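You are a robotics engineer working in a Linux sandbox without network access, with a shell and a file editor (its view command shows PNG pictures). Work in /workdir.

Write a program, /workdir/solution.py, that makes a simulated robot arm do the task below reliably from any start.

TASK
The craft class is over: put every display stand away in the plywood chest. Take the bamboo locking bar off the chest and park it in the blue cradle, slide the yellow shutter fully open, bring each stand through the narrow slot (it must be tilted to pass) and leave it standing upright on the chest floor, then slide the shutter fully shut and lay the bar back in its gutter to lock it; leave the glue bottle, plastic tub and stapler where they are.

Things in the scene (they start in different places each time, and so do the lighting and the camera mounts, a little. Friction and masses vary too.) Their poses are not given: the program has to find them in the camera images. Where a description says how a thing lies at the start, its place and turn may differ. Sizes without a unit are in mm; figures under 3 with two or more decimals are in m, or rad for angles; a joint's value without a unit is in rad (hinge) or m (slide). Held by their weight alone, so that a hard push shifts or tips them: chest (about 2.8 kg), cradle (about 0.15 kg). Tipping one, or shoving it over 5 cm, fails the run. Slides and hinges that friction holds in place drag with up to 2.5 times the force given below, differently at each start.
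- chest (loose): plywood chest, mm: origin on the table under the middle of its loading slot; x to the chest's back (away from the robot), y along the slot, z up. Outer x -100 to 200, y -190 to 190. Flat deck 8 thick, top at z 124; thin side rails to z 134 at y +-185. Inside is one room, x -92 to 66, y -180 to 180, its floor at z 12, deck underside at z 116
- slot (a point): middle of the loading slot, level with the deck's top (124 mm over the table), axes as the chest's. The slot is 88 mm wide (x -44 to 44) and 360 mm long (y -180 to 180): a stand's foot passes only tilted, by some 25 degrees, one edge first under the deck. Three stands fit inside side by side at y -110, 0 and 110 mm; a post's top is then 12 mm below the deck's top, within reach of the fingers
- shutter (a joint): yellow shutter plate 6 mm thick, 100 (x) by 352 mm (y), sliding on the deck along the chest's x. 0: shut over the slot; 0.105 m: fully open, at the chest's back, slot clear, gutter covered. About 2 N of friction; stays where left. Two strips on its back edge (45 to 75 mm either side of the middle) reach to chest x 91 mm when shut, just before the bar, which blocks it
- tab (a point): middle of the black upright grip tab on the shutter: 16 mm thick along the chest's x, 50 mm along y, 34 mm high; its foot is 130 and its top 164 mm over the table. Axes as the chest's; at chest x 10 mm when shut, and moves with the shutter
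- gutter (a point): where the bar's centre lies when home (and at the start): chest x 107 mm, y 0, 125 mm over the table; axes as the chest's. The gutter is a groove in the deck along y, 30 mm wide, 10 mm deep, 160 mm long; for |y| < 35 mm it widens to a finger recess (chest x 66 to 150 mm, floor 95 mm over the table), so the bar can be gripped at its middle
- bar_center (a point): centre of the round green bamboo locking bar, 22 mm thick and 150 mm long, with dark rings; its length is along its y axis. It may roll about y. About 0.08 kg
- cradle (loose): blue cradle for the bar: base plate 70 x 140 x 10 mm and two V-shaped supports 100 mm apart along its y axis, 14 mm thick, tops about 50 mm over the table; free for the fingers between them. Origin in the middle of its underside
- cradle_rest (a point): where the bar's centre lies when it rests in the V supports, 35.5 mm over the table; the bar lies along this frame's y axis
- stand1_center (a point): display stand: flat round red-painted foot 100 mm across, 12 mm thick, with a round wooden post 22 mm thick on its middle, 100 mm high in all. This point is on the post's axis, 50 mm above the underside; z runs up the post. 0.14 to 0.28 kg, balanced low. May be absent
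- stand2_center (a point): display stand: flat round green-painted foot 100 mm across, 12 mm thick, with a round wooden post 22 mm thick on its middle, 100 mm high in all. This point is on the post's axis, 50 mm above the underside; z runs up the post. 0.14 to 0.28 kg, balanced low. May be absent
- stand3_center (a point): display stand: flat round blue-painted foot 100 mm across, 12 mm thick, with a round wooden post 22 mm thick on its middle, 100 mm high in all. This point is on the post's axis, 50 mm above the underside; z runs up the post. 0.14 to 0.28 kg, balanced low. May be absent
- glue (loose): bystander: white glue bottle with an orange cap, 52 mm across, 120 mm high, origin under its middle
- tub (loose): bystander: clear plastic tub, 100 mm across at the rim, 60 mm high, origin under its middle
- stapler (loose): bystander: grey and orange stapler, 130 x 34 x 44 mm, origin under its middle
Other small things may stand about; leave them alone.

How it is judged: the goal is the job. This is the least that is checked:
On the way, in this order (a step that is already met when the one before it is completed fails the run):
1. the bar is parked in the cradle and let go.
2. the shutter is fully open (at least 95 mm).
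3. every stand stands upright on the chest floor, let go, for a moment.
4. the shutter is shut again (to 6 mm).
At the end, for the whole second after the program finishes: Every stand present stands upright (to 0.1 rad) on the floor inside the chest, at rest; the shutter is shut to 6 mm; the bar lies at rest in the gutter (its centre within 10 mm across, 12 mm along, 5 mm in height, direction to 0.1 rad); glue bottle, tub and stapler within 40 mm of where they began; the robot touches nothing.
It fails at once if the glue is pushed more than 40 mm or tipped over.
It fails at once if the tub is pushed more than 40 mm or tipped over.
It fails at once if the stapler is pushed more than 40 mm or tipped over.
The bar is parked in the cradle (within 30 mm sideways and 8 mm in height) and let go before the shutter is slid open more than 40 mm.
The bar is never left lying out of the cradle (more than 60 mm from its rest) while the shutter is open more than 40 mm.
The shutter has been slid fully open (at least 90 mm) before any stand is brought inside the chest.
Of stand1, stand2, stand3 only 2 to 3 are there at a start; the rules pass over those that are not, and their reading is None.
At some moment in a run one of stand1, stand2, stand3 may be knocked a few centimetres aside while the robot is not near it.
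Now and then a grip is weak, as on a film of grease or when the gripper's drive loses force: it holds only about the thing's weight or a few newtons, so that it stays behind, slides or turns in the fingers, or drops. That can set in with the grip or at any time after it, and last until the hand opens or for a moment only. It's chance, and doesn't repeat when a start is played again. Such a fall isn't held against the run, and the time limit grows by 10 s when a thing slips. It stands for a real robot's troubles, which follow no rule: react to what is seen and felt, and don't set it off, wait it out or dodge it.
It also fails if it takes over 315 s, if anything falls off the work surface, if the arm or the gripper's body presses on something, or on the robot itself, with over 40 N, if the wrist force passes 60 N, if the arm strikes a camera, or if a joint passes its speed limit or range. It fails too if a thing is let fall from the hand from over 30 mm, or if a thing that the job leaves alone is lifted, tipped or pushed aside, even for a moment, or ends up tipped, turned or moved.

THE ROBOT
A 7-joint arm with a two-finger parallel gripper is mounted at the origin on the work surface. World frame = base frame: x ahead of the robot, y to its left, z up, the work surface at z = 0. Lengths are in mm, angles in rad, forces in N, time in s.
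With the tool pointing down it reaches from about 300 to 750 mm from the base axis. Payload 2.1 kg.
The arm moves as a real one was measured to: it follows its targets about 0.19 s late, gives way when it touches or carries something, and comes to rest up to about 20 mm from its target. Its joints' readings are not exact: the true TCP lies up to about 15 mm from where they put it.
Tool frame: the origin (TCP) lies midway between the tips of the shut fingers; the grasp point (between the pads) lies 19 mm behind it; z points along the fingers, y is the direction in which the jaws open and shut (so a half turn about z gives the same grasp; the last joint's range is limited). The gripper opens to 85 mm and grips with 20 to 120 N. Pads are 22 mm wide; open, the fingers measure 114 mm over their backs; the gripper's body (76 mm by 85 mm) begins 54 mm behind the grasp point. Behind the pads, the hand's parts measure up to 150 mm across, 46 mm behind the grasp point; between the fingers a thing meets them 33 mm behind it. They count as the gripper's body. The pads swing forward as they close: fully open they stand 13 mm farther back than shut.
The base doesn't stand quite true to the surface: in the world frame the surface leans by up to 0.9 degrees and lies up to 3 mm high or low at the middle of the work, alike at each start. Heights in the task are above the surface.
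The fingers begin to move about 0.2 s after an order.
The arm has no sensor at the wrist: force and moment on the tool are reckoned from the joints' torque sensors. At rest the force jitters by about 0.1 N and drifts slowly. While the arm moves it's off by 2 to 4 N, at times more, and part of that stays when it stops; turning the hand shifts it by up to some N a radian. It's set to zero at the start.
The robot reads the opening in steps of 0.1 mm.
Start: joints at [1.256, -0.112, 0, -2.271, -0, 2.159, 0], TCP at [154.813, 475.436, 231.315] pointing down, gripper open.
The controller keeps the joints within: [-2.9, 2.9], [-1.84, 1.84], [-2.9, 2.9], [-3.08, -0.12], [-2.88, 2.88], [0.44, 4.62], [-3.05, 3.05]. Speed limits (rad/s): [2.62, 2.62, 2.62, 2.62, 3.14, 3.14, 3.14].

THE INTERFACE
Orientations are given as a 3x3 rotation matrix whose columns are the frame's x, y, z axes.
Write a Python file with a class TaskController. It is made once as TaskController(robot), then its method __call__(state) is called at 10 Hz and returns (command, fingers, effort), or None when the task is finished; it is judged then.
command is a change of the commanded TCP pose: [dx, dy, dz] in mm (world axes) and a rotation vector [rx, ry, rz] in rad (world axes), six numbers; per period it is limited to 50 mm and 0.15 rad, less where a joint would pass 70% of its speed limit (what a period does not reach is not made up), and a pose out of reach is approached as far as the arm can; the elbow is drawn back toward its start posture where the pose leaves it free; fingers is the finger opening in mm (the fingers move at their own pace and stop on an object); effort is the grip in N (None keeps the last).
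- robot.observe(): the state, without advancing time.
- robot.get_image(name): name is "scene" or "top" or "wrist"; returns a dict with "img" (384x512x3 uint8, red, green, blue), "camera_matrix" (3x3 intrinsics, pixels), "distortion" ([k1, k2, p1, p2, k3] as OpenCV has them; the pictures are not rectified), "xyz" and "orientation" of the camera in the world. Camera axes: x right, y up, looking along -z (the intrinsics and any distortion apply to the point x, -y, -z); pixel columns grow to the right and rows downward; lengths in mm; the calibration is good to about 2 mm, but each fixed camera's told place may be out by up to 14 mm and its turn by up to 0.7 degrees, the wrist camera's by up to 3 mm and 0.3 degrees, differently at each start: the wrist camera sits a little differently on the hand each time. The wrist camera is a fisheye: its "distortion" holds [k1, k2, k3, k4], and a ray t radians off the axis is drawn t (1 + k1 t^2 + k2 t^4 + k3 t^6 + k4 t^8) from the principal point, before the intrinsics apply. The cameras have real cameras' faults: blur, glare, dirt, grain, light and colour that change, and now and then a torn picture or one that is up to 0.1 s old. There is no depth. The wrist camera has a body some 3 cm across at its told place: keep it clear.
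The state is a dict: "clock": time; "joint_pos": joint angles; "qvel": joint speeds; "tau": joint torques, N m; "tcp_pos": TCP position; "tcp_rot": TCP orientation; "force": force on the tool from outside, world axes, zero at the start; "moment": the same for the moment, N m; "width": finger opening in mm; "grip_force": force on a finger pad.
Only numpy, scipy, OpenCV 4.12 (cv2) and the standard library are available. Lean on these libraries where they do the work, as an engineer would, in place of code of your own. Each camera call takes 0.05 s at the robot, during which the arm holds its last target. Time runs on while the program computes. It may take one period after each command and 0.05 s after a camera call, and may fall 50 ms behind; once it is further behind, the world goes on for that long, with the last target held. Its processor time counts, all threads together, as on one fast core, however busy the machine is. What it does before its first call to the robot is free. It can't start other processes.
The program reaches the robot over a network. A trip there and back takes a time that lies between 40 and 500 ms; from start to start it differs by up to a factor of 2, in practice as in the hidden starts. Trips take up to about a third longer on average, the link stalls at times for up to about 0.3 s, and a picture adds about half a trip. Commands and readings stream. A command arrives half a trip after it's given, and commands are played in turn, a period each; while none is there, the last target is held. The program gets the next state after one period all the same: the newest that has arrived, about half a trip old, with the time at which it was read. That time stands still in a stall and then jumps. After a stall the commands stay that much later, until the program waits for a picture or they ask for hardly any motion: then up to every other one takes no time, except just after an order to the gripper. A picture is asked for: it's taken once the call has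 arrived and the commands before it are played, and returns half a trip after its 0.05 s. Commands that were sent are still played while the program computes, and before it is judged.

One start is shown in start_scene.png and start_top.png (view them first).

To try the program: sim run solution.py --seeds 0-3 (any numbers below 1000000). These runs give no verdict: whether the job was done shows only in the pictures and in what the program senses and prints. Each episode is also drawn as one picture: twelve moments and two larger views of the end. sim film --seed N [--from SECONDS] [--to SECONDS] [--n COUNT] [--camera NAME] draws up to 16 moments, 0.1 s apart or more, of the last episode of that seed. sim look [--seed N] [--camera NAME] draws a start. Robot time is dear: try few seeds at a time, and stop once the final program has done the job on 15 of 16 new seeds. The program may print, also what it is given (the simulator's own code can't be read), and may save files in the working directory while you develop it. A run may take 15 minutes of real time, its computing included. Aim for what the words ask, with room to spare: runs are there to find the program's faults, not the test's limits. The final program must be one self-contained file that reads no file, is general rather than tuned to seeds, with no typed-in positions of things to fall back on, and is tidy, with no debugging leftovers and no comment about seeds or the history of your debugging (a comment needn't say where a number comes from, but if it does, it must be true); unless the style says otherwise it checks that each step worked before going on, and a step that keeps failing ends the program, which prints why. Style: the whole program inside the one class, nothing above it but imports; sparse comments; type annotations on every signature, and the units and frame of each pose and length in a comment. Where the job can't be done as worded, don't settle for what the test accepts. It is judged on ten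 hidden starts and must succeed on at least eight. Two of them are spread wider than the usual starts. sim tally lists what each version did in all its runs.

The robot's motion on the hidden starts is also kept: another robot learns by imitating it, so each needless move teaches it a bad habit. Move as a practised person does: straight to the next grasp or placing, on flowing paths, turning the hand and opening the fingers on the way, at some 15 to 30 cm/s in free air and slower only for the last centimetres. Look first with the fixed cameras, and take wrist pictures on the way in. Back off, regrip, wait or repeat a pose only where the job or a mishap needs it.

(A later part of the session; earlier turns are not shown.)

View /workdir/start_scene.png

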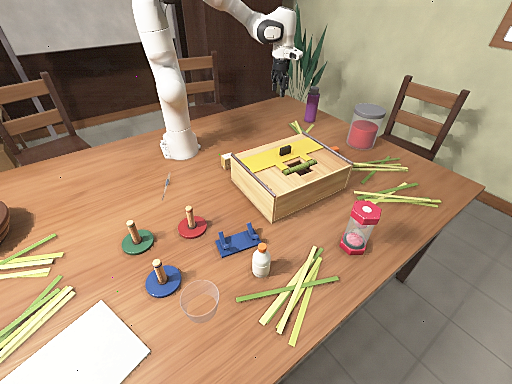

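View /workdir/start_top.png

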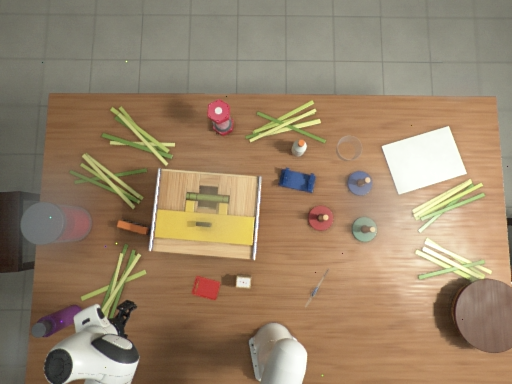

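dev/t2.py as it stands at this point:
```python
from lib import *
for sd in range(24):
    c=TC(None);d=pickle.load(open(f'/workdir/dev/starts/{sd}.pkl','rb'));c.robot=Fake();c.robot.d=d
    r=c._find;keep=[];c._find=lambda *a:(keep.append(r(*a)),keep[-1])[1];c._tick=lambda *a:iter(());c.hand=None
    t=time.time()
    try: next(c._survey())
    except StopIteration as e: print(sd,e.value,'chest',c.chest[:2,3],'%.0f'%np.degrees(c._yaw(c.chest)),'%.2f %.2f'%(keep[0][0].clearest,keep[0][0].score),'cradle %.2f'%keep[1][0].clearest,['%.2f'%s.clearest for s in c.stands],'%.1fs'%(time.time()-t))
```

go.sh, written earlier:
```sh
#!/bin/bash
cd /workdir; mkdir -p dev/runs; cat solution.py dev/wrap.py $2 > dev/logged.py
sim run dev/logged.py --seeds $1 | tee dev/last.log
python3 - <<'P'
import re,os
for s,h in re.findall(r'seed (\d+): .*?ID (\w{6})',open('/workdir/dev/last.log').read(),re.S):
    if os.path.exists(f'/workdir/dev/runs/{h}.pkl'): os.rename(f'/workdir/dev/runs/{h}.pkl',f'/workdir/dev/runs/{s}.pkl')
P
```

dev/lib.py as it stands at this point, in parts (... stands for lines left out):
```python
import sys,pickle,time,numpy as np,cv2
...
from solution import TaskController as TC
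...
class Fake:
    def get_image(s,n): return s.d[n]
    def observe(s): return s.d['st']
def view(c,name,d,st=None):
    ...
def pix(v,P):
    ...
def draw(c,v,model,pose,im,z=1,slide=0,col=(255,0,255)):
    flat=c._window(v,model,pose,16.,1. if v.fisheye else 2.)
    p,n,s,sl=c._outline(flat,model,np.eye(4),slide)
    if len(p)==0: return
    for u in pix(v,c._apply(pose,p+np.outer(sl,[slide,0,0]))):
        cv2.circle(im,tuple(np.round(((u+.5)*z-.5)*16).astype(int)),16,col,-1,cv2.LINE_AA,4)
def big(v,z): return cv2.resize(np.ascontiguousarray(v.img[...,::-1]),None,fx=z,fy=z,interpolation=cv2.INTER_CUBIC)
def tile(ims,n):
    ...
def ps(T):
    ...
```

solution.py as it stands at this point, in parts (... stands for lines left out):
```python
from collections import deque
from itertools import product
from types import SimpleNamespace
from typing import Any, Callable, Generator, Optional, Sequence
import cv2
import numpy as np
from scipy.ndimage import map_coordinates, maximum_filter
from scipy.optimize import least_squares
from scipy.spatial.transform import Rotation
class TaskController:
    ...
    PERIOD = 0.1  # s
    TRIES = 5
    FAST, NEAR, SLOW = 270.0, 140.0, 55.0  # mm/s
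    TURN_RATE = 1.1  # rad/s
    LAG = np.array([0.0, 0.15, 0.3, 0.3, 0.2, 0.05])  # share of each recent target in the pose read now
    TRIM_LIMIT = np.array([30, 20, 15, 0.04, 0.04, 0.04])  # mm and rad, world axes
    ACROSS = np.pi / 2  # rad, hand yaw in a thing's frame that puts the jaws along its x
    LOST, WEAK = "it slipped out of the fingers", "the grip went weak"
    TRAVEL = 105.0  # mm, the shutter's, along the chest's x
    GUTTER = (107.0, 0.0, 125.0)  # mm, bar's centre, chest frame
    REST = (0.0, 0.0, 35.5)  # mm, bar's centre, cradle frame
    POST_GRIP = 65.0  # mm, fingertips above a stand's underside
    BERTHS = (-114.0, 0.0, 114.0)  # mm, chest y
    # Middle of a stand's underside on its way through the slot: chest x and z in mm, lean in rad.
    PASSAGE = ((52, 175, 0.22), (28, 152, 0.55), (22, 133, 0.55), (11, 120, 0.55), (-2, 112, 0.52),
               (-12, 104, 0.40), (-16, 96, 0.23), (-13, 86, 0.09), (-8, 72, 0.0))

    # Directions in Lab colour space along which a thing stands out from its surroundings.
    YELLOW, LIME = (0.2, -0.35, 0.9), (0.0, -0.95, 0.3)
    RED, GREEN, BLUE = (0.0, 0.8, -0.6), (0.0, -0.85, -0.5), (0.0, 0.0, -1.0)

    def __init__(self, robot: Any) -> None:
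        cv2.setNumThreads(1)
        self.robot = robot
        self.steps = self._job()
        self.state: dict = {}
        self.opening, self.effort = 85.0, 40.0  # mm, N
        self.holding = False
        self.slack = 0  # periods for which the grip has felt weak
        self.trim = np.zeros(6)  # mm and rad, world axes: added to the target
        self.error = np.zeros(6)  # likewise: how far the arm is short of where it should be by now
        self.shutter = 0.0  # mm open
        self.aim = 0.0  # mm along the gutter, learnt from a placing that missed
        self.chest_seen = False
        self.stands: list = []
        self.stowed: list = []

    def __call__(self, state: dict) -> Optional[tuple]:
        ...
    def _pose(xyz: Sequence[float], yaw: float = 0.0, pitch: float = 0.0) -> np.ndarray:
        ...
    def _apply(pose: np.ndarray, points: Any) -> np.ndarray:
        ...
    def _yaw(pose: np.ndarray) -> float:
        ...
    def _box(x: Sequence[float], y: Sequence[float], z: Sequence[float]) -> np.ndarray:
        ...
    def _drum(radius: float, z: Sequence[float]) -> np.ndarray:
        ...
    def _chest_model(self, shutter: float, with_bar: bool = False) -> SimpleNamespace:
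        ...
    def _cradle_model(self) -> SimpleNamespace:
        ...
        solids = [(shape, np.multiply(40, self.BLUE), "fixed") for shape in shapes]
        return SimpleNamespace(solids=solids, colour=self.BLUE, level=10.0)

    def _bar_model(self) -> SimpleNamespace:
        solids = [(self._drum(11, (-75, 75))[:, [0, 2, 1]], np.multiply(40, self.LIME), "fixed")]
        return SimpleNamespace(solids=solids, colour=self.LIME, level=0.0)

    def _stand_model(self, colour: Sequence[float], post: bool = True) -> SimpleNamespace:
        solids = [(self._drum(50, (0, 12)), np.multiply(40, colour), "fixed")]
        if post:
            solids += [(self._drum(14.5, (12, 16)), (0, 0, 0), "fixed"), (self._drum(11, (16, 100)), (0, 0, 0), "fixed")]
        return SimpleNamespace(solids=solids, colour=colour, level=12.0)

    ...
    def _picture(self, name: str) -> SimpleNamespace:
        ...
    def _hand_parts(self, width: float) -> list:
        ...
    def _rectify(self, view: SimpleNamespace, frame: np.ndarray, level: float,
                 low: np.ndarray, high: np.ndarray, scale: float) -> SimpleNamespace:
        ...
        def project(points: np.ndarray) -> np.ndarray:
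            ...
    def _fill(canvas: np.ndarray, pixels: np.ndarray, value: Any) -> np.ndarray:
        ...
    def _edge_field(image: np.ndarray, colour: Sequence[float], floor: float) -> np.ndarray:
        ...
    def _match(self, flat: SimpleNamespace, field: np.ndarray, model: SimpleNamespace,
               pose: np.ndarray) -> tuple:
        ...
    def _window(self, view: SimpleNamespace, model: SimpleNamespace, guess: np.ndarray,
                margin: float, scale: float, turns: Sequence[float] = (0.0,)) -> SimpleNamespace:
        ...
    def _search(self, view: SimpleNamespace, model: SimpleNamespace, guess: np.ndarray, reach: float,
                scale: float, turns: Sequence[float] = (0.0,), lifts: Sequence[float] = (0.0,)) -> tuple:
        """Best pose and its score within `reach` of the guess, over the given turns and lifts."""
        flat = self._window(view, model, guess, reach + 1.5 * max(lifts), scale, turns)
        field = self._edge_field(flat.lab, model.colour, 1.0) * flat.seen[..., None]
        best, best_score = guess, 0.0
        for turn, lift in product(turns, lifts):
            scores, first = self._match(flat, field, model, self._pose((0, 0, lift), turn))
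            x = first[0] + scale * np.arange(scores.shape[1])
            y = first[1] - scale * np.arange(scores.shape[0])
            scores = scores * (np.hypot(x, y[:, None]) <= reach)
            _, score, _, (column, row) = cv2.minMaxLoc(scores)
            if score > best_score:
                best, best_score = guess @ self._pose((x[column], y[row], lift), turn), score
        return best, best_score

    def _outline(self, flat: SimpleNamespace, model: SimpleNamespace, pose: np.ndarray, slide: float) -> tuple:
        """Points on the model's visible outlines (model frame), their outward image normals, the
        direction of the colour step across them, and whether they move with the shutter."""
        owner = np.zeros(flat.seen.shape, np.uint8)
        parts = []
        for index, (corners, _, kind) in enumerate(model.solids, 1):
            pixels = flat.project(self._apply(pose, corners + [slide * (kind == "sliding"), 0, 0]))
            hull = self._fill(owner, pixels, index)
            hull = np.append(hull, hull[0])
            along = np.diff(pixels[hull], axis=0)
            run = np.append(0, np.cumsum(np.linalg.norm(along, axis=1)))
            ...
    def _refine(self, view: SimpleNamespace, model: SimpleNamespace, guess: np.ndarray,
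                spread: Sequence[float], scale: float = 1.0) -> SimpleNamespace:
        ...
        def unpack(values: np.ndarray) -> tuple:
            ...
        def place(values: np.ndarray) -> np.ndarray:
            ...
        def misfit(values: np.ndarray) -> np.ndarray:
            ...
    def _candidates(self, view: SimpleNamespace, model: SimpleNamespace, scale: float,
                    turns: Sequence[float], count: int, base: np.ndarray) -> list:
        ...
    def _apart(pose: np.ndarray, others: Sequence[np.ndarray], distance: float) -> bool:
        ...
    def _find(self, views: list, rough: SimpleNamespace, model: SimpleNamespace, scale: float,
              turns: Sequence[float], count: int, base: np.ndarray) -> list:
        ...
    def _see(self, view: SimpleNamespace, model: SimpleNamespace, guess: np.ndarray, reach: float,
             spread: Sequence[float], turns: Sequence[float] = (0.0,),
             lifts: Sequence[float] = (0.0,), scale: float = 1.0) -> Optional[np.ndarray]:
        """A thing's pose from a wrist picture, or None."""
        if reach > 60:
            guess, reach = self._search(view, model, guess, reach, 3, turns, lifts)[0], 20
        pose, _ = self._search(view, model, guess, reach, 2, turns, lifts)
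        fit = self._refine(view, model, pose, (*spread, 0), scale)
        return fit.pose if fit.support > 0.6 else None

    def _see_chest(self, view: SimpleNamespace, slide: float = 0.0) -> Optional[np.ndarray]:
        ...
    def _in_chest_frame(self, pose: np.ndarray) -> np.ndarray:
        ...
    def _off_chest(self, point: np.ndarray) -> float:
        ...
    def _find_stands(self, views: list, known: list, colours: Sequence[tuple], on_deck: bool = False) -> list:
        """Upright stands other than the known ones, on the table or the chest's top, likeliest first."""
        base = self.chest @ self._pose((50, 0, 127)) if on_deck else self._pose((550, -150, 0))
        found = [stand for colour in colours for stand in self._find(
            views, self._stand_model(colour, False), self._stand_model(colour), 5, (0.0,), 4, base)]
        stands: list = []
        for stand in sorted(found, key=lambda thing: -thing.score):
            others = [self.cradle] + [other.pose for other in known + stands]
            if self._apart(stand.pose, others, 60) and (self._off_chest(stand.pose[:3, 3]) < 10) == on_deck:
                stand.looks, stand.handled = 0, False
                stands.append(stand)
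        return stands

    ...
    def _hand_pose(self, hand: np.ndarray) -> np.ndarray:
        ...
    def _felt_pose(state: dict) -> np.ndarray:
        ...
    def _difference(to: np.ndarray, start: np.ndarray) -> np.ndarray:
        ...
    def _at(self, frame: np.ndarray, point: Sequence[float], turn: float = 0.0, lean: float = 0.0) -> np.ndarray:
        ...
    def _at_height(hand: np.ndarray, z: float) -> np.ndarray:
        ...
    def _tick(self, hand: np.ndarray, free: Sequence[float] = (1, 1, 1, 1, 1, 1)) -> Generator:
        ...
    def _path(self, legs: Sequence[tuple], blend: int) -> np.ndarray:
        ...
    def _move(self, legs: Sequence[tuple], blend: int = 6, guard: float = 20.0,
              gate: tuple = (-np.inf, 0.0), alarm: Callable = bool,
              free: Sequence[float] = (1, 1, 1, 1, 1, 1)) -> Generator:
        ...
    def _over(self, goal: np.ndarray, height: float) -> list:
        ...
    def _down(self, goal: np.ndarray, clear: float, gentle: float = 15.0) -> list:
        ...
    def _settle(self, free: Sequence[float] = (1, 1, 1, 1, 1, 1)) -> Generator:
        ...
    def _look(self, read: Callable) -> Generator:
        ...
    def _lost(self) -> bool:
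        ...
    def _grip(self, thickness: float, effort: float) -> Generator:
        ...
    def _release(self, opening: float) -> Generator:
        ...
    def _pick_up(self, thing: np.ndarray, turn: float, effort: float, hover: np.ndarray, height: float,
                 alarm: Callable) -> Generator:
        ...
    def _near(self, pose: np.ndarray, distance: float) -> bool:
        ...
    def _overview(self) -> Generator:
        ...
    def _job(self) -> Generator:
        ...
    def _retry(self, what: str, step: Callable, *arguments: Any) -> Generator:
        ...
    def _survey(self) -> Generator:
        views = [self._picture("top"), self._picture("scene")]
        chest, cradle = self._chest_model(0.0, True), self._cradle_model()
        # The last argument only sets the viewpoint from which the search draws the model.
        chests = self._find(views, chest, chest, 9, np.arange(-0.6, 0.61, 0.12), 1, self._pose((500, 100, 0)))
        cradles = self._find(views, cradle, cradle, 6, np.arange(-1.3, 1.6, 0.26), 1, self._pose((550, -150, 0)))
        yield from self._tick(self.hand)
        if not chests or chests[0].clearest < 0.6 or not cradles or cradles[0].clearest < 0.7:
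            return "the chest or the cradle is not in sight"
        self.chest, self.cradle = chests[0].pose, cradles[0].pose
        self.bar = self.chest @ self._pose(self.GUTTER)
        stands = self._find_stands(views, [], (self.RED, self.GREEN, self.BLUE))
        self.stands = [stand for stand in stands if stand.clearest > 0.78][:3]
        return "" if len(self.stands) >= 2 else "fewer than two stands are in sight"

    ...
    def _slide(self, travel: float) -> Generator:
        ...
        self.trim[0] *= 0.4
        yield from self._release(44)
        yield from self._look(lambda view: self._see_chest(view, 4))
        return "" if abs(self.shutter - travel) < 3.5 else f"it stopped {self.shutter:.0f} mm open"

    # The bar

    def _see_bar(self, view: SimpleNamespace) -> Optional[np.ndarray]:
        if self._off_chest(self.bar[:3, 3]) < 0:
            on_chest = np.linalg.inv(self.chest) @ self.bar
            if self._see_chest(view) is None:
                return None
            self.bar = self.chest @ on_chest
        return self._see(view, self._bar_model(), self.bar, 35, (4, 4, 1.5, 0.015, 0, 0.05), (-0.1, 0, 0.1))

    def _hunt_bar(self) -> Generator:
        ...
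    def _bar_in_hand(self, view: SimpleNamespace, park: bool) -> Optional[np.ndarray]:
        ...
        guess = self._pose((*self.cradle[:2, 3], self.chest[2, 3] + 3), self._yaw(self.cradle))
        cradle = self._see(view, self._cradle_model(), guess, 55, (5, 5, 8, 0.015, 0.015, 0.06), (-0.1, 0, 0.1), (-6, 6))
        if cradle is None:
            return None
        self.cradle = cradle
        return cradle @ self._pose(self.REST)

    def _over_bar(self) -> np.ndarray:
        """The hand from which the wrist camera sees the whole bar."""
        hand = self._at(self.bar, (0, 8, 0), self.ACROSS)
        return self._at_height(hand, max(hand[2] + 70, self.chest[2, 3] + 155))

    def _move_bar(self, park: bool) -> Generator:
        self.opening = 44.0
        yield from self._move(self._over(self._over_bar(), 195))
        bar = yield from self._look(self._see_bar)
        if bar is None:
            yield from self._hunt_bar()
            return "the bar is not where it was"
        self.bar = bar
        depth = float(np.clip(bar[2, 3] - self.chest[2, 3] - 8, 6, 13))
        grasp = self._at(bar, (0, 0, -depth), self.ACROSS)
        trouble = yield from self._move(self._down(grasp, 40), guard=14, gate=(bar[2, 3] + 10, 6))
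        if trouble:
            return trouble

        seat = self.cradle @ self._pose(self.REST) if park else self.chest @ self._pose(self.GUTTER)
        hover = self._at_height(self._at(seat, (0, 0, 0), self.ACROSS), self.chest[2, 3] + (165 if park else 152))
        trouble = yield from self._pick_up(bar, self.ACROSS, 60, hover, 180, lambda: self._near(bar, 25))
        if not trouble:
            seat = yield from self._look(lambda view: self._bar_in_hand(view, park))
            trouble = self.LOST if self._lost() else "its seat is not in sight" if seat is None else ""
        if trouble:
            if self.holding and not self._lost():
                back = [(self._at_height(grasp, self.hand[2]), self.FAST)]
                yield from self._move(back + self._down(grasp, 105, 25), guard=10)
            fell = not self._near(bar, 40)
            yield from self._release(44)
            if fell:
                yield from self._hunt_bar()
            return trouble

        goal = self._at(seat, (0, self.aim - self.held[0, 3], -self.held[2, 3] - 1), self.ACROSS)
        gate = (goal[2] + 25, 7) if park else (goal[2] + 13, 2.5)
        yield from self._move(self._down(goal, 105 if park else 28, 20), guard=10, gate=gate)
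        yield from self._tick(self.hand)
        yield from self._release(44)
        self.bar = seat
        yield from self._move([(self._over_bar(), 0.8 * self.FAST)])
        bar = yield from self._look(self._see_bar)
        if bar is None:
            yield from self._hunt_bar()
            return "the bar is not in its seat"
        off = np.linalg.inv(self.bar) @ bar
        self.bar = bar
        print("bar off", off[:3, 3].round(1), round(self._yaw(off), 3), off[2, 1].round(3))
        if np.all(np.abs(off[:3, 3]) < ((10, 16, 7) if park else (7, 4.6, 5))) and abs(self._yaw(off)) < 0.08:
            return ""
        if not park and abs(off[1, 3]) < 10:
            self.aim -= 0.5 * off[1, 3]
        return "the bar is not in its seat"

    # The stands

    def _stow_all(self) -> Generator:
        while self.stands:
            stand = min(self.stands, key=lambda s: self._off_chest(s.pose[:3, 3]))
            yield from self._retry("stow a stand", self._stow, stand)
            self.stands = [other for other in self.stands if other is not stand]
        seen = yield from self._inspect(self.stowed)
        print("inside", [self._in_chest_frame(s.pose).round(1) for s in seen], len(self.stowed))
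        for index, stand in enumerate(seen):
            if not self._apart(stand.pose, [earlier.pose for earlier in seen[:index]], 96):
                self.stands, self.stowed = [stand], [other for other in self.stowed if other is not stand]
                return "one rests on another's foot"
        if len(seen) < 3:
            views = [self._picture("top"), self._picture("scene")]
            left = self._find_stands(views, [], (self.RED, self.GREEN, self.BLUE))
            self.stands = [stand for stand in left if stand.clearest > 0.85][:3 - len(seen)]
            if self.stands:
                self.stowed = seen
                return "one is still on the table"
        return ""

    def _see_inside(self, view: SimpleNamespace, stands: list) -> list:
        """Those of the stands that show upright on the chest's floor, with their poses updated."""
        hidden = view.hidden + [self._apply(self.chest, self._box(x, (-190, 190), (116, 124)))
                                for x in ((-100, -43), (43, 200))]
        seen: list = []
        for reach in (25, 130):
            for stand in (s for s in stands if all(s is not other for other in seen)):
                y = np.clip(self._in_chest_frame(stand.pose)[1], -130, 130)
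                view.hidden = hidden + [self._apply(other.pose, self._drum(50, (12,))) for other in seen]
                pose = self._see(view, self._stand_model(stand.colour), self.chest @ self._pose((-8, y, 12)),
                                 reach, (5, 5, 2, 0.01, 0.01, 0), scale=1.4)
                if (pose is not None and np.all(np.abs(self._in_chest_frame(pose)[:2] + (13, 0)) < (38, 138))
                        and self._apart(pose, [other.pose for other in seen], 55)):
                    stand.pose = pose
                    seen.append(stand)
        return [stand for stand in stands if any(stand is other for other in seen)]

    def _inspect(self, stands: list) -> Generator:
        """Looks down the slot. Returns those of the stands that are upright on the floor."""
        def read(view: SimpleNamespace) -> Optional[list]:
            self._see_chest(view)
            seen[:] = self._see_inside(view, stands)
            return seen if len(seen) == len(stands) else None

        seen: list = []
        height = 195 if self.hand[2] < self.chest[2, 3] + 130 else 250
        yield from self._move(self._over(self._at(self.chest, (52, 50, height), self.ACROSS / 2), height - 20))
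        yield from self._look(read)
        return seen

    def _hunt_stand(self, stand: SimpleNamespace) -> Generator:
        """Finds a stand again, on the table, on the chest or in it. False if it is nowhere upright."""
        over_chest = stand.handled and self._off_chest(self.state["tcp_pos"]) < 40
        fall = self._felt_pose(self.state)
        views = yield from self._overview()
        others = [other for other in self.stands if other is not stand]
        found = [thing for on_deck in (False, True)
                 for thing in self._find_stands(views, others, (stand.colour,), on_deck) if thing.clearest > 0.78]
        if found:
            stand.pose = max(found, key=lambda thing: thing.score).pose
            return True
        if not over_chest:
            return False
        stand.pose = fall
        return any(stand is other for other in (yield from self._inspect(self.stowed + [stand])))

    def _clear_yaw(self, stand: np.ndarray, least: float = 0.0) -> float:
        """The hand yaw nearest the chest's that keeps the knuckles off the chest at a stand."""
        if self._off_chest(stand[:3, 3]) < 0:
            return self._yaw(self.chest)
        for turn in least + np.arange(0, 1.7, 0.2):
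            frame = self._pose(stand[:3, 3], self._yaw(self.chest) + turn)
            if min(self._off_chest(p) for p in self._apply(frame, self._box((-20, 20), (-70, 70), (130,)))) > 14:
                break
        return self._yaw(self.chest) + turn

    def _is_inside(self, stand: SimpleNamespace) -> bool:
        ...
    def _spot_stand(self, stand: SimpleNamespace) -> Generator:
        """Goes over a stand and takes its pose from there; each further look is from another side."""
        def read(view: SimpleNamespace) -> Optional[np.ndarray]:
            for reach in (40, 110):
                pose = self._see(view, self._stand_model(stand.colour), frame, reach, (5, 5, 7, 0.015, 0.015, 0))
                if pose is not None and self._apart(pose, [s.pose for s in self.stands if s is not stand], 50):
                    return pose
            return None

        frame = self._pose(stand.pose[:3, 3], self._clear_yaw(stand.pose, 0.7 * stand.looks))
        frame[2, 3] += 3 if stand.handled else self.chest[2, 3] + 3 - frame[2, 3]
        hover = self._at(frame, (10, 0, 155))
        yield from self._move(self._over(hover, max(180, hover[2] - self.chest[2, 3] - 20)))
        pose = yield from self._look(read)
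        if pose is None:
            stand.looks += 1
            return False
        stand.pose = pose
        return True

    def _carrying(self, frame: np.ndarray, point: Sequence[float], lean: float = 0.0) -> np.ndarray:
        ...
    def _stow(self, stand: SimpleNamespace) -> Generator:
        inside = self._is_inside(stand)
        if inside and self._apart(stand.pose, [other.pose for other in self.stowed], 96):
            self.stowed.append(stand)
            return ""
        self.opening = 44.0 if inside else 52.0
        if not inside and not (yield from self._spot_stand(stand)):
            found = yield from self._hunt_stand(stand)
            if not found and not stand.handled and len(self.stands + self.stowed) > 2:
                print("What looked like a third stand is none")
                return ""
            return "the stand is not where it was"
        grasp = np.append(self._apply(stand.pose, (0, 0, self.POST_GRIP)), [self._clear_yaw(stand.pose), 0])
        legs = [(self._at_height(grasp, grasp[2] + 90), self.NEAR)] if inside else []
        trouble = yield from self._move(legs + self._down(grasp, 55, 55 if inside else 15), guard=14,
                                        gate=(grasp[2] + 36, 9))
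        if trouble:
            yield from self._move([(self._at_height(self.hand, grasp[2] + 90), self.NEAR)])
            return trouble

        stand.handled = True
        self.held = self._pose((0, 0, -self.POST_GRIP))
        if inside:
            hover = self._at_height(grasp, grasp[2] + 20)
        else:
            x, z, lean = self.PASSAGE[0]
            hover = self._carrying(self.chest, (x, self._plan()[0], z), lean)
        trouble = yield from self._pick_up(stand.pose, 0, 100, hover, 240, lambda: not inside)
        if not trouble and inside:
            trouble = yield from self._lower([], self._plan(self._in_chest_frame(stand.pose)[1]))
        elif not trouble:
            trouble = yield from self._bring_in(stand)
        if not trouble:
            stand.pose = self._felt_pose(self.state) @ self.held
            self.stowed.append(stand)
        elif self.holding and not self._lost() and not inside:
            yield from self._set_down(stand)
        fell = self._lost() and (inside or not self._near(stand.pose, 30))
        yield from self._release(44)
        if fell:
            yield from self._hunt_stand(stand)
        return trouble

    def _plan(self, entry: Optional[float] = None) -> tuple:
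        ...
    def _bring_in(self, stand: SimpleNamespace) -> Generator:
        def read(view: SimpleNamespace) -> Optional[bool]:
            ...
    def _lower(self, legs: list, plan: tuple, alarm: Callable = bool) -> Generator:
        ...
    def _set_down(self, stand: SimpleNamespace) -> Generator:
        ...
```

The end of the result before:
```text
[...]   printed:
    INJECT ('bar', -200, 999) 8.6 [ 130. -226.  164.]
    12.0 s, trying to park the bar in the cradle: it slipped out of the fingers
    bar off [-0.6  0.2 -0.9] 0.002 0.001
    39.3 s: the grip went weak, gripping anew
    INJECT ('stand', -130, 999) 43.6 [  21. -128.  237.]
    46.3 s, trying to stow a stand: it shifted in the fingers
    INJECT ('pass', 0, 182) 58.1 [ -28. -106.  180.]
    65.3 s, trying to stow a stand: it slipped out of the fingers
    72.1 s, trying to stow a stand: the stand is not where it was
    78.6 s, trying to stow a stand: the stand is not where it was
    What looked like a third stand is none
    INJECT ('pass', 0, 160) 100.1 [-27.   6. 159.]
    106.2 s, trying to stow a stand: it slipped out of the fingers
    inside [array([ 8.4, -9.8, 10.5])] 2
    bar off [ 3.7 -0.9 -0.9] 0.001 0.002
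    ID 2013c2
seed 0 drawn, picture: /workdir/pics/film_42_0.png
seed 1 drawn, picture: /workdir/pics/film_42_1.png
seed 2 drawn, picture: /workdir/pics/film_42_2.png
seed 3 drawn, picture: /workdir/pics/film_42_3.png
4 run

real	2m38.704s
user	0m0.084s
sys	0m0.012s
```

```bash
cd /workdir/dev; cat > mix.py <<'E'
from lib import *
c=TC(None);ims=[];cache={}
for a in sys.argv[1:]:
    sd,t=a.split('@');t=float(t)
    if sd not in cache: cache[sd]=pickle.load(open(f'runs/{sd}.pkl','rb'))
    log,pics,fits=cache[sd]
    i=min((i for i,p in enumerate(pics) if p[0]=='wrist'),key=lambda i:abs(pics[i][2]['clock']-t))
    n,d,o=pics[i];v=view(c,n,d,o);im=big(v,1);txt=''
    for k,m,g,f,h,a in fits:
        if k==i and len(m.solids)<8: v.hidden=h;draw(c,v,m,f.pose,im,1,f.slide);txt+=' %.2f'%f.support
    cv2.putText(im,'%s #%d t%.1f'%(sd,i,o['clock'])+txt,(5,376),0,.55,(0,255,0),2);ims.append(im)
cv2.imwrite('w.png',tile(ims,4))
E
sed -i 's/astype(int)),16,col/astype(int)),8,col/' lib.py; python3 mix.py 0@11 0@19 0@53 0@57 0@78 0@86 1@12 1@22 2@37 2@57 2@76 3@12 3@64 3@71 3@78 3@106 3@104 3@108 3@110 3@100
```

View /workdir/dev/w.png

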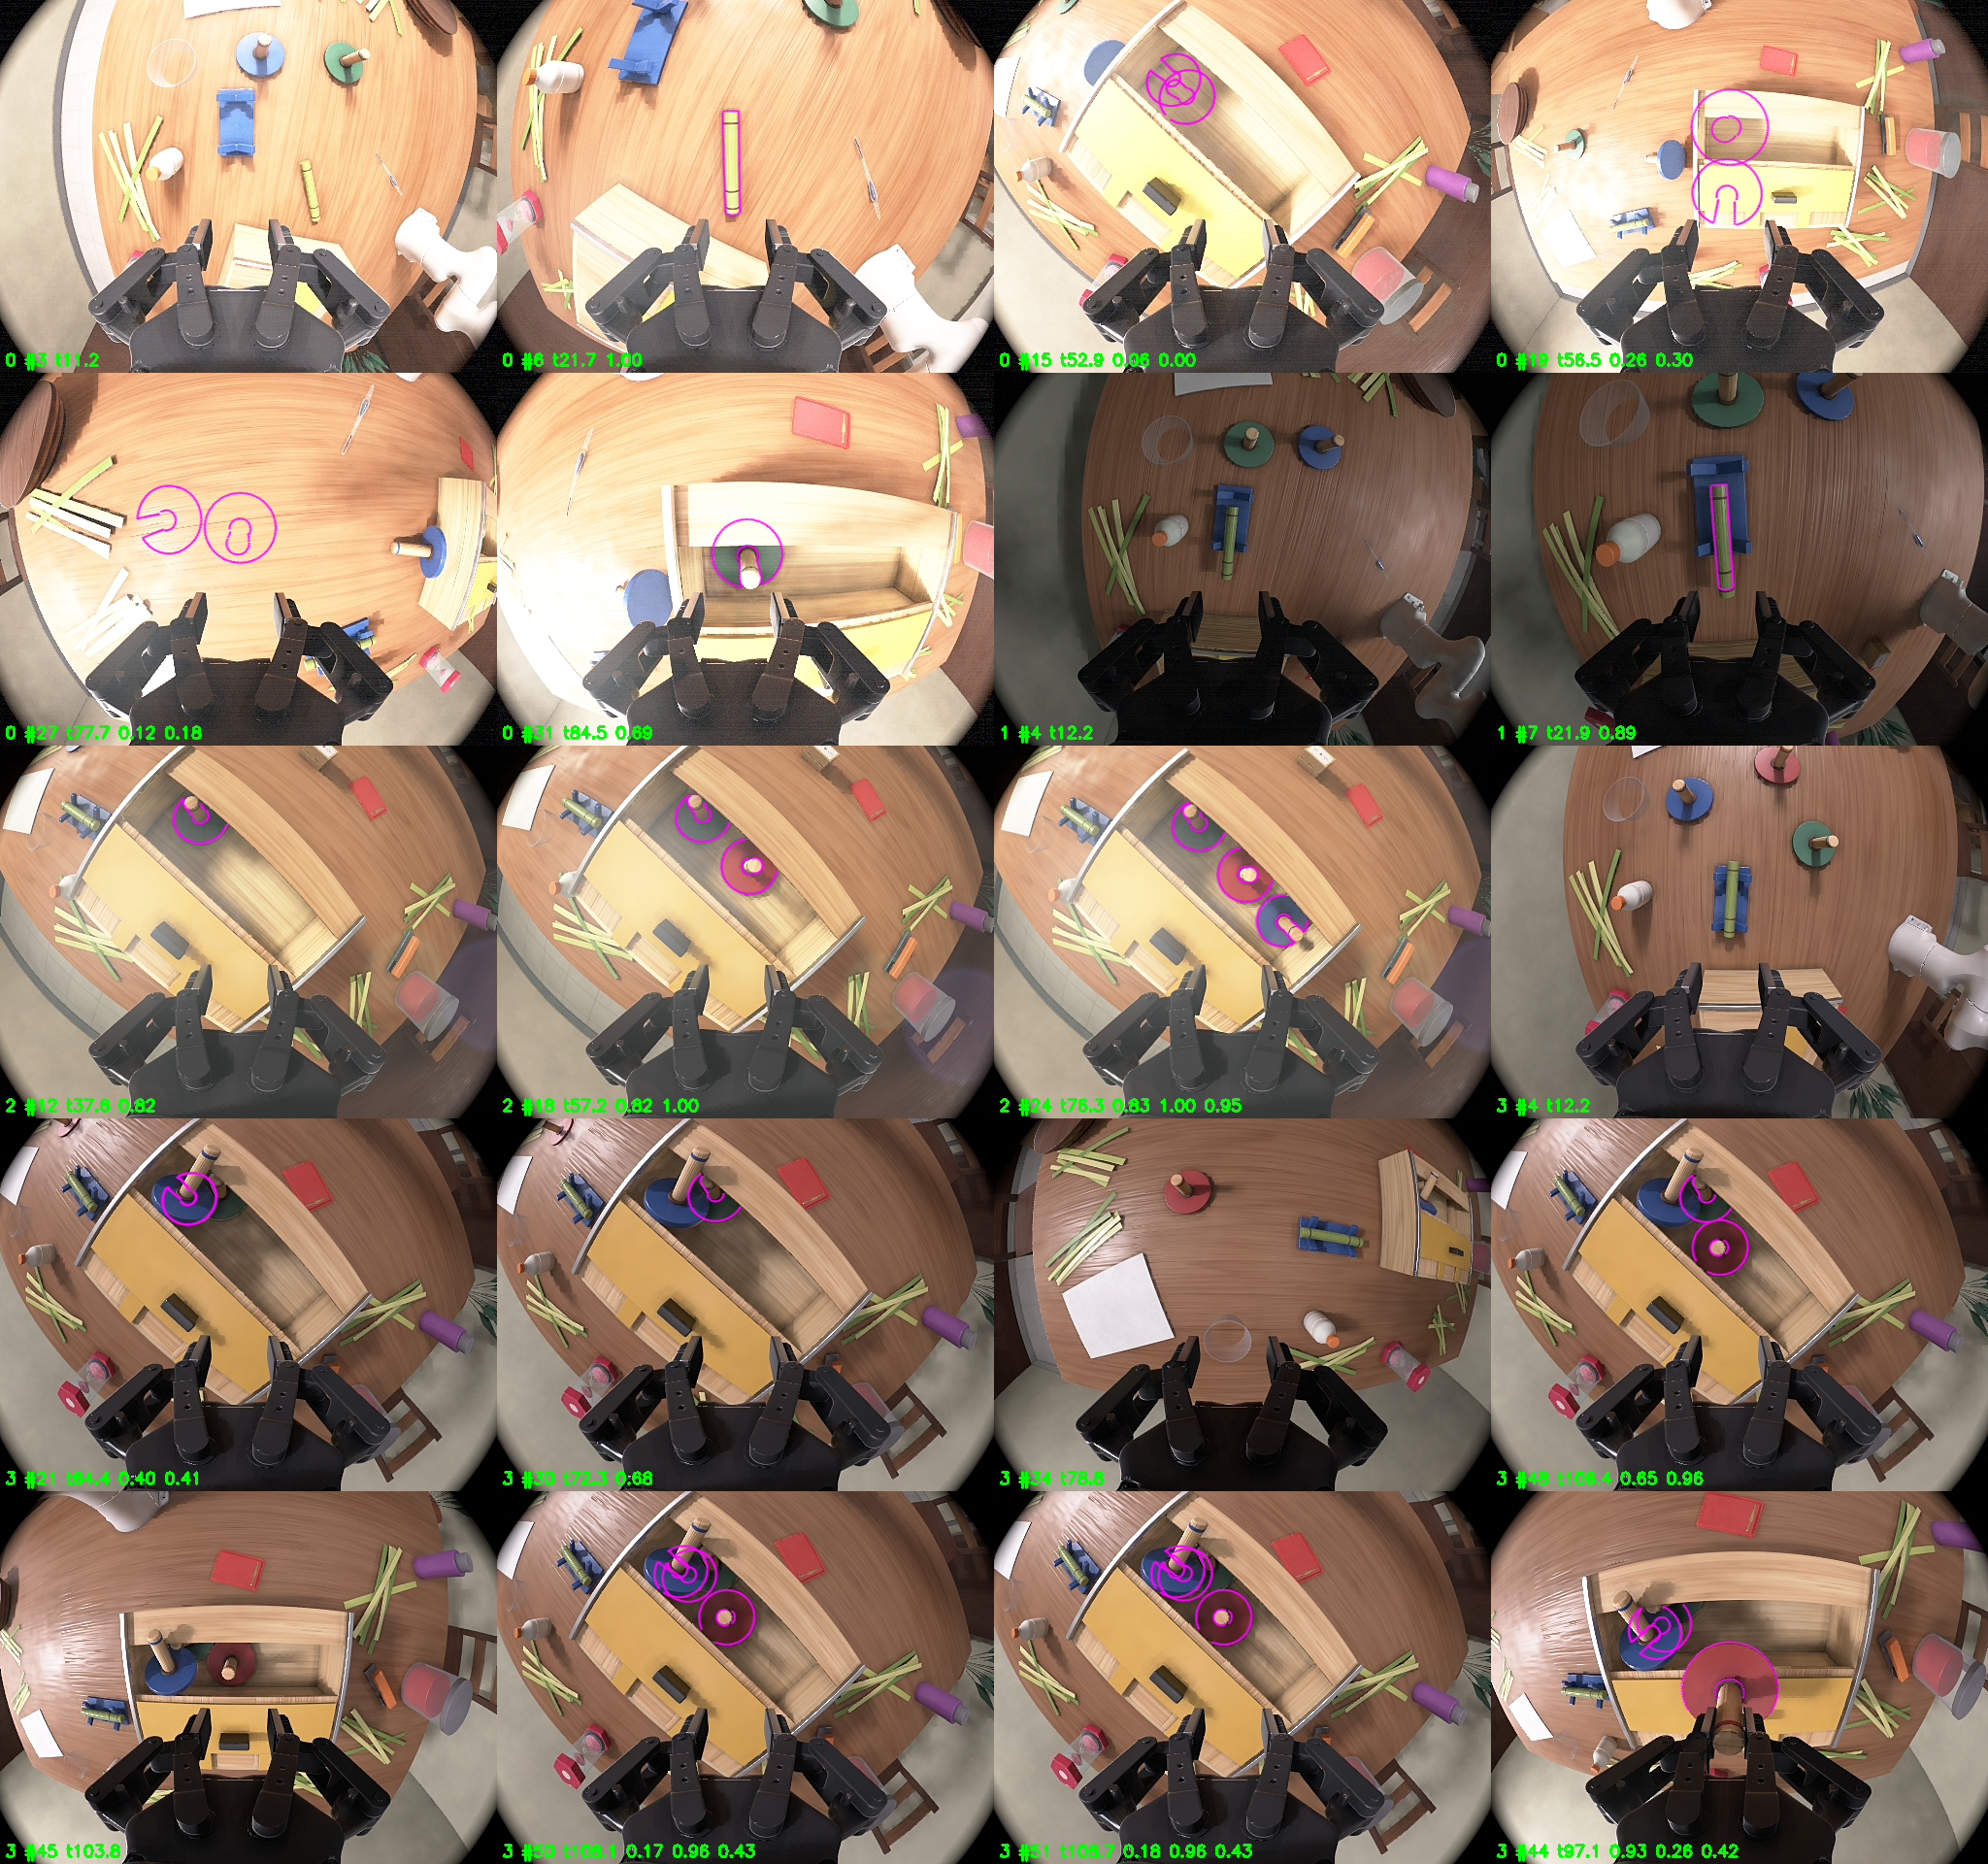

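```bash
cd /workdir; python3 - <<'E'
s=open('solution.py').read()
def rep(a,b):
    global s
    assert s.count(a)==1,a
    s=s.replace(a,b)
def cut(a,b,new):
    global s
    i=s.index(a);j=s.index(b,i) if b else len(s);s=s[:i]+new+s[j:]
rep('''(0.0, -0.85, -0.5), (0.0, 0.0, -1.0)
''','''(0.0, -0.85, -0.5), (0.0, 0.0, -1.0)
    PAINT = {RED: (0.9, 0.43), GREEN: (-0.96, 0.28), BLUE: (0.2, -0.98)}  # each foot's hue: Lab a, b
''')
rep("return SimpleNamespace(solids=solids, colour=colour, level=12.0)","return SimpleNamespace(solids=solids, colour=colour, level=12.0, paint=self.PAINT[colour])")
rep("def _stand_model(self, colour: Sequence[float],","def _stand_model(self, colour: tuple,")
rep('''            if score > best_score:
                best, best_score = guess @ self._pose((x[column], y[row], lift), turn), score
        return best, best_score
''','''            if score > best_score:
                best, best_score = self._pose((x[column], y[row], lift), turn), score
        if hasattr(model, "paint") and self._is_other_stand(flat, model, best):
            best_score = 0.0
        return guess @ best, best_score

    def _is_other_stand(self, flat: SimpleNamespace, model: SimpleNamespace, pose: np.ndarray) -> bool:
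        """Whether the foot at `pose` (in the rectified frame) plainly has another stand's paint."""
        ring = flat.project(self._apply(pose, self._drum(36, (12,)))).T[::-1]
        ring = ring[:, map_coordinates(flat.seen, ring, order=0) > 0]
        if ring.shape[1] < 8:
            return False
        hue = [np.median(map_coordinates(flat.lab[..., k], ring, order=0)) for k in (1, 2)]
        return max(np.dot(hue, paint) for paint in self.PAINT.values()) > np.dot(hue, model.paint) + 12
''')
rep("best, best_score = guess, 0.0","best, best_score = np.eye(4), 0.0")
rep('''        pose, _ = self._search(view, model, guess, reach, 2, turns, lifts)
        fit =''','''        pose, score = self._search(view, model, guess, reach, 2, turns, lifts)
        if score < 0.1:
            return None
        fit =''')

cut('''    def _see_bar(self''','''    def _over_bar''','''    def _see_cradle(self, view: SimpleNamespace, bar: np.ndarray) -> Optional[np.ndarray]:
        """Updates the cradle's pose from a picture in which the bar may hide a part of it."""
        view.hidden.append(self._apply(bar, self._box((-13, 13), (-78, 78), (-9, 9))))
        guess = self._pose((*self.cradle[:2, 3], self.chest[2, 3] + 3), self._yaw(self.cradle))
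        cradle = self._see(view, self._cradle_model(), guess, 55, (5, 5, 8, 0.015, 0.015, 0.06), (-0.1, 0, 0.1), (-6, 6))
        if cradle is not None:
            self.cradle = cradle
        return cradle

    def _see_bar(self, view: SimpleNamespace) -> Optional[np.ndarray]:
        """Updates the pose of the bar, and of the chest or the cradle if it lies there."""
        guess, model, turns = self.bar, self._bar_model(), (-0.1, 0, 0.1)
        if self._off_chest(guess[:3, 3]) < 0:
            on_chest = np.linalg.inv(self.chest) @ guess
            if self._see_chest(view) is None:
                return None
            guess = self.chest @ on_chest
        if self.bar_fell:
            bar = self._see(view, model, guess, 45, (4, 4, 12, 0.1, 0, 0.05), turns, (0, 12, 24))
        else:
            bar = self._see(view, model, guess, 35, (4, 4, 1.5, 0.015, 0, 0.05), turns)
        if bar is not None:
            self.bar = bar
            if not self._apart(bar, [self.cradle], 100):
                self._see_cradle(view, bar)
        return bar

    def _seat(self, park: bool) -> np.ndarray:
        return self.cradle @ self._pose(self.REST) if park else self.chest @ self._pose(self.GUTTER)

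    def _is_seated(self, park: bool) -> bool:
        off = np.linalg.inv(self._seat(park)) @ self.bar
        print("bar off", off[:3, 3].round(1), round(self._yaw(off), 3), off[2, 1].round(3))
        return bool(np.all(np.abs(off[:3, 3]) < ((10, 14, 7) if park else (7, 4.6, 5))) and abs(self._yaw(off)) < 0.08)

    def _hunt_bar(self) -> Generator:
        """Finds the bar after a fall, on the table or on the chest: under the hand, else anywhere."""
        views, model = (yield from self._overview()), self._bar_model()
        for some in (views[:1], views):
            bases = [self._pose((*self.hand[:2], self.chest[2, 3] + z)) for z in (14, 131)]
            found = [bar for base in bases for bar in self._find(some, model, model, 4, np.arange(-1.5, 1.6, 0.15), 2, base)
                     if (self._off_chest(bar.pose[:3, 3]) < 0) == (base is bases[1])]
            if found:
                best = max(found, key=lambda bar: bar.score)
                self.bar, self.bar_fell = best.pose, True
                if best.score > 0.9:
                    return

    def _bar_in_hand(self, view: SimpleNamespace, park: bool) -> Optional[np.ndarray]:
        """Updates how the bar is held, and the pose of the cradle or the chest it is bound for."""
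        seen = self._see(view, self._bar_model(), view.hand @ self.held, 9, (1.5, 4, 3, 0.03, 0, 0.01))
        if seen is not None:
            self.held = np.linalg.inv(view.hand) @ seen
        if park:
            return self._see_cradle(view, view.hand @ self.held)
        view.hidden.append(self._apply(view.hand @ self.held, self._box((-13, 13), (-78, 78), (-9, 9))))
        return self._see_chest(view)

''')
cut('''    def _move_bar(self''','''    # The stands''','''    def _bar_grasp(self) -> np.ndarray:
        """The hand on the bar's middle, or beside it if that lies over one of the cradle's supports."""
        x, y, _ = self._apply(np.linalg.inv(self.cradle), self.bar[:3, 3])
        past = y - np.copysign(50, y)
        shift = np.copysign(22, past) - past if abs(x) < 50 and abs(past) < 22 else 0.0
        depth = np.clip(self.bar[2, 3] - self.chest[2, 3] - 8, 6, 13)
        return self._at(self.bar, (0, shift, -depth), self.ACROSS)

    def _move_bar(self, park: bool) -> Generator:
        self.opening = 44.0
        yield from self._move(self._over(self._over_bar(), 195))
        bar = yield from self._look(self._see_bar)
        if bar is None:
            yield from self._hunt_bar()
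            return "the bar is not where it was"
        if self.bar_fell and self._is_seated(park):
            self.bar_fell = False
            return ""
        grasp = self._bar_grasp()
        trouble = yield from self._move(self._down(grasp, 40, 30 if self.bar_fell else 15), guard=12,
                                        gate=(bar[2, 3] + 10, 6))
        if trouble:
            return trouble

        hover = self._at_height(self._at(self._seat(park), (0, 0, 0), self.ACROSS), self.chest[2, 3] + (165 if park else 152))
        trouble = yield from self._pick_up(bar, self.ACROSS, 60, hover, 180, lambda: self._near(bar, 25))
        if not trouble:
            seat = yield from self._look(lambda view: self._bar_in_hand(view, park))
            trouble = self.LOST if self._lost() else "its seat is not in sight" if seat is None else ""
        if trouble:
            if self.holding and not self._lost():
                back = [(self._at_height(grasp, self.hand[2]), self.FAST)]
                yield from self._move(back + self._down(grasp, 105, 25), guard=10)
            fell = not self._near(bar, 40)
            yield from self._release(44)
            if fell:
                yield from self._hunt_bar()
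            return trouble

        self.bar, self.bar_fell = self._seat(park), False
        goal = self._at(self.bar, (0, self.aim - self.held[0, 3], -self.held[2, 3] - 1), self.ACROSS)
        gate = (goal[2] + 25, 7) if park else (goal[2] + 13, 2.5)
        yield from self._move(self._down(goal, 105 if park else 28, 20), guard=10, gate=gate)
        yield from self._tick(self.hand)
        yield from self._release(44)
        yield from self._move([(self._over_bar(), 0.8 * self.FAST)])
        if (yield from self._look(self._see_bar)) is None:
            yield from self._hunt_bar()
        elif self._is_seated(park):
            return ""
        elif not park and abs(self._in_chest_frame(self.bar)[1]) < 10:
            self.aim -= 0.5 * self._in_chest_frame(self.bar)[1]
        return "the bar is not in its seat"

''')
rep('''        self.chest_seen = False
''','''        self.chest_seen = self.bar_fell = False
''')
cut('''        seen = yield from self._inspect(self.stowed)''','''    def _see_inside''','''        seen = yield from self._inspect(self.stowed)
        print("inside", [self._in_chest_frame(s.pose).round(1) for s in seen], len(self.stowed))
        for index, stand in enumerate(seen):
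            if not self._apart(stand.pose, [earlier.pose for earlier in seen[:index]], 96):
                self.stands, self.stowed = [stand], self._without(self.stowed, [stand])
                return "one rests on another's foot"
        if len(seen) < 3:
            views = [self._picture("top"), self._picture("scene")]
            colours = [colour for colour in self.PAINT if all(colour != stand.colour for stand in seen)]
            self.stands = [stand for stand in self._find_stands(views, [], colours)[:1] if stand.clearest > 0.85]
            if self.stands:
                self.stowed = [stand for stand in self.stowed if stand.colour != self.stands[0].colour]
                return "one is still on the table"
        return "" if len(seen) == len(self.stowed) else "one does not show upright on the chest's floor"

    @staticmethod
    def _without(stands: list, others: list) -> list:
        return [stand for stand in stands if all(stand is not other for other in others)]

''')
rep("self.stands = [other for other in self.stands if other is not stand]","self.stands = self._without(self.stands, [stand])")
rep("for stand in (s for s in stands if all(s is not other for other in seen)):","for stand in self._without(stands, seen):")
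rep("return [stand for stand in stands if any(stand is other for other in seen)]","return seen")
rep("for reach in (25, 130):","for reach in (25, 150):")
cut('''    def _inspect(self''','''    def _clear_yaw''','''    def _inspect(self, stands: list) -> Generator:
        """Looks down the slot, and again from right over any stand that does not show.
        Returns those of the stands that are upright on the floor."""
        def read(view: SimpleNamespace) -> Optional[list]:
            self._see_chest(view)
            seen.extend(self._without(self._see_inside(view, stands), seen))
            return seen if len(seen) == len(stands) else None

        seen: list = []
        height = 195 if self.hand[2] < self.chest[2, 3] + 130 and not self.stands else 250
        yield from self._move(self._over(self._at(self.chest, (52, 50, height), self.ACROSS / 2), height - 20))
        yield from self._look(read)
        for stand in self._without(stands, seen)[:1]:
            y = np.clip(self._in_chest_frame(stand.pose)[1], -114, 114)
            yield from self._move([(self._at(self.chest, (85, y, 240)), self.NEAR)])
            yield from self._look(read)
        return self._without(stands, self._without(stands, seen))

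    def _hunt_stand(self, stand: SimpleNamespace, fell: bool) -> Generator:
        """Finds a stand again: in the chest, on it or on the table. False if it is nowhere upright."""
        if fell:
            stand.pose = self._pose(self.state["tcp_pos"] * [1, 1, 0])
        if stand.handled and self._off_chest(stand.pose[:3, 3]) < 40:
            if not self._without([stand], (yield from self._inspect(self.stowed + [stand]))):
                return True
        views = yield from self._overview()
        others = self._without(self.stands, [stand])
        found = [thing for on_deck in (False, True)
                 for thing in self._find_stands(views, others, (stand.colour,), on_deck) if thing.clearest > 0.78]
        stand.lost = not found
        if found:
            stand.pose = max(found, key=lambda thing: thing.score).pose
        return bool(found)

''')
rep("stand.looks, stand.handled = 0, False","stand.looks, stand.handled, stand.lost = 0, False, False")
rep('''            if not self._without([stand], (yield from self._inspect(self.stowed + [stand]))):
                return True''','''            if not self._without([stand], (yield from self._inspect(self.stowed + [stand]))):
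                stand.lost = False
                return True''')
rep('''        inside = self._is_inside(stand)
''','''        if stand.lost and not (yield from self._hunt_stand(stand, False)):
            raise RuntimeError("a stand is nowhere to be seen upright")
        inside = self._is_inside(stand)
''')
rep("found = yield from self._hunt_stand(stand)","found = yield from self._hunt_stand(stand, False)")
rep('''        if fell:
            yield from self._hunt_stand(stand)''','''        if fell:
            yield from self._hunt_stand(stand, True)''')
rep('''grasp[2] + 90), self.NEAR)])
            return trouble
''','''grasp[2] + 90), self.NEAR)])
            stand.lost = inside
            return trouble
''')
rep("[s.pose for s in self.stands if s is not stand], 50)","others, 50)")
rep('''        frame = self._pose(stand.pose[:3, 3], self._clear_yaw(stand.pose, 0.7''','''        others = [other.pose for other in self._without(self.stands, [stand])]
        frame = self._pose(stand.pose[:3, 3], self._clear_yaw(stand.pose, 0.7''')
rep("(self.RED, self.GREEN, self.BLUE))\n        self.stands = [stand for stand in stands","list(self.PAINT))\n        self.stands = [stand for stand in stands")
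rep('''                stand.looks,''','''                stand.looks,''')
rep('''            if self._apart(stand.pose, others, 60) and (self._off_chest(stand.pose[:3, 3]) < 10) == on_deck:''','''            if (self._apart(stand.pose, others, 60) and (self._off_chest(stand.pose[:3, 3]) < 10) == on_deck
                    and all(stand.colour != other.colour for other in stands)):''')
open('solution.py','w').write(s)
E
cd dev; OMP_NUM_THREADS=1 python3 t2.py | cut -d' ' -f1,9- ; cat > inj2.py <<'E'

_Logged = TaskController
class TaskController(_Logged):
    """dev only: leaves earlier stands in the way, or hides that from the planner"""
    WRONG={'1728e8':{0:-45},'2013c2':{1:66},'f5ebf2':{1:35},'2559ca':{1:35}}
    def _plan(s, entry=None):
        y=s.WRONG.get(s._id,{}).get(len(s.stowed))
        if y is not None and entry is None: return y,[],y
        if s._id=='2559ca' and len(s.stowed)==2 and entry is None: return 114,[],114
        return super()._plan(entry)
E
cd ..; dev/go.sh 2-5 dev/inj2.py | grep -v -e held | sed 's/np.float64//g; s/array//g'
```

```text
0 cradle 1.25 ['1.25', '1.20'] 2.0s
1 cradle 1.26 ['1.27', '1.16'] 2.0s
2 1.00 cradle 1.21 ['1.19', '1.18', '1.10'] 1.7s
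3 cradle 1.26 ['1.24', '1.25', '1.15'] 1.9s
4 1.14 cradle 1.20 ['1.28', '1.21', '1.20'] 1.7s
5 0.99 cradle 1.24 ['1.26', '1.14', '1.12'] 1.7s
6 cradle 1.20 ['1.19', '0.96'] 1.7s
7 cradle 1.25 ['1.25', '1.24'] 1.7s
8 0.97 cradle 1.23 ['1.21', '1.19'] 1.8s
9 cradle 1.17 ['1.17', '1.10', '0.98'] 1.8s
10 cradle 1.22 ['1.25', '1.24'] 1.8s
11 cradle 1.16 ['1.26', '1.21', '1.07'] 2.0s
12 0.98 cradle 1.25 ['1.24', '1.22', '1.20'] 1.9s
13 cradle 1.15 ['1.16', '1.06'] 1.8s
14 1.16 1.04 cradle 1.22 ['1.27', '1.17', '1.12'] 1.9s
15 1.14 cradle 1.25 ['1.26', '1.22', '1.22'] 1.9s
16 cradle 1.18 ['1.23', '1.17', '0.99'] 2.0s
17 cradle 1.22 ['1.20', '1.23', '1.21'] 2.4s
18 cradle 1.25 ['1.26', '1.16'] 1.8s
19 cradle 1.25 ['1.22', '1.15', '1.10'] 2.0s
20 1.14 cradle 1.23 ['1.18', '1.20'] 1.8s
21 cradle 1.24 ['1.24', '1.26', '0.85'] 1.8s
22 cradle 1.22 ['1.26', '1.24', '1.19'] 1.7s
23 cradle 1.24 ['1.20', '1.12'] 1.7s
seed 2: ran (91.08 s, 4.38 s of it while the program computed)
  peaks (forces smoothed over 0.04 s; joint_speed as a share of its limit): {'wrist_N': 10.09, 'joint_speed': 0.41}
  printed:
    10.2 s, trying to park the bar in the cradle: the grip went weak
    bar off [ 0.2 -4.6 -0.2] -0.002 -0.008
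    others [] 0
    plan (-45, [], -45)
    others [([ -4.7, -41.3,   9.4])] 1
    plan ((-114.0), [-60.0], -114.0)
    others [([ -10. , -116.2,    9.6]), ([-1.5, -1. ,  8.5])] 2
    plan ((114.0), [], (114.0))
    inside [([-2.2,  0.9, 10.6]), ([ -10.2, -115.7,    8.9]), ([ -4.2, 118.7,   8.8])] 3
    bar off [ 2.9 -2.4 -0.9] -0.002 0.001
    ID 1728e8
seed 3: ran (87.73 s, 4.41 s of it while the program computed)
  peaks (forces smoothed over 0.04 s; joint_speed as a share of its limit): {'wrist_N': 9.49, 'joint_speed': 0.4}
  printed:
    bar off [ 0.1 -2.5 -0.7] -0.002 0.004
    others [] 0
    plan ((-100.0), [], (-114.0))
    others [([  -4.3, -113.8,    9.2])] 1
    plan (66, [], 66)
    others [([  -4.3, -113.1,   10.1]), ([-3.7, 70.5, 10.6])] 2
    plan ((-1.4729408259958063), [54.0], 0.0)
    inside [([  -4.8, -113.7,    9.2]), ([  1.4, 119.4,   9.9]), ([-8.7, -2.2,  9.7])] 3
    bar off [ 2.9 -0.8 -0.5] -0.0 0.002
    ID 2013c2
seed 4: ran (81.29 s, 4.1 s of it while the program computed)
  peaks (forces smoothed over 0.04 s; joint_speed as a share of its limit): {'wrist_N': 7.48, 'joint_speed': 0.4}
  printed:
    bar off [ 0.3 -2.6 -0.3] -0.003 -0.005
    others [] 0
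    plan ((-114.0), [], (-114.0))
    others [([  -3.9, -115.9,    7.4])] 1
    plan (35, [], 35)
    others [([  -4.1, -113.9,    9.1]), ([-9.6, 38.1, 10.7])] 2
    plan ((-33.850139149129205), [54.0], 0.0)
    inside [([  -5.3, -115.3,    7.6]), ([ -5.7, 116.1,   9.2]), ([-8.1, -3.1, 11.1])] 3
    bar off [-2.6 -3.  -1.5] 0.007 0.001
    ID f5ebf2
seed 5: ran (91.05 s, 4.15 s of it while the program computed)
  peaks (forces smoothed over 0.04 s; joint_speed as a share of its limit): {'wrist_N': 14.46, 'joint_speed': 0.42}
  printed:
    bar off [ 0.  -3.2 -0.3] -0.003 -0.01
    others [] 0
    plan ((-114.0), [], (-114.0))
    others [([  -3.8, -113.4,    9.8])] 1
    plan (35, [], 35)
    others [([  -4.1, -114.2,   10. ]), ([-4.6, 36.1, 10.1])] 2
    plan (114, [], 114)
    inside [([  10. , -129. ,    8.9]), ([-4.3, 36.1,  9.7]), ([  3.7, 120.2,  10.9])] 3
    61.6 s, trying to get every stand into the chest: one rests on another's foot
    inside [([   9.8, -129.4,    7.7]), ([-5.2, -7. ,  9.7]), ([ -4.5, 117.7,   9.5])] 3
    bar off [ 1.  -3.3 -0.6] 0.002 -0.001
    ID 2559ca
seed 2 drawn, picture: /workdir/pics/film_46_2.png
seed 3 drawn, picture: /workdir/pics/film_46_3.png
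seed 4 drawn, picture: /workdir/pics/film_46_4.png
seed 5 drawn, picture: /workdir/pics/film_46_5.png
4 run
```

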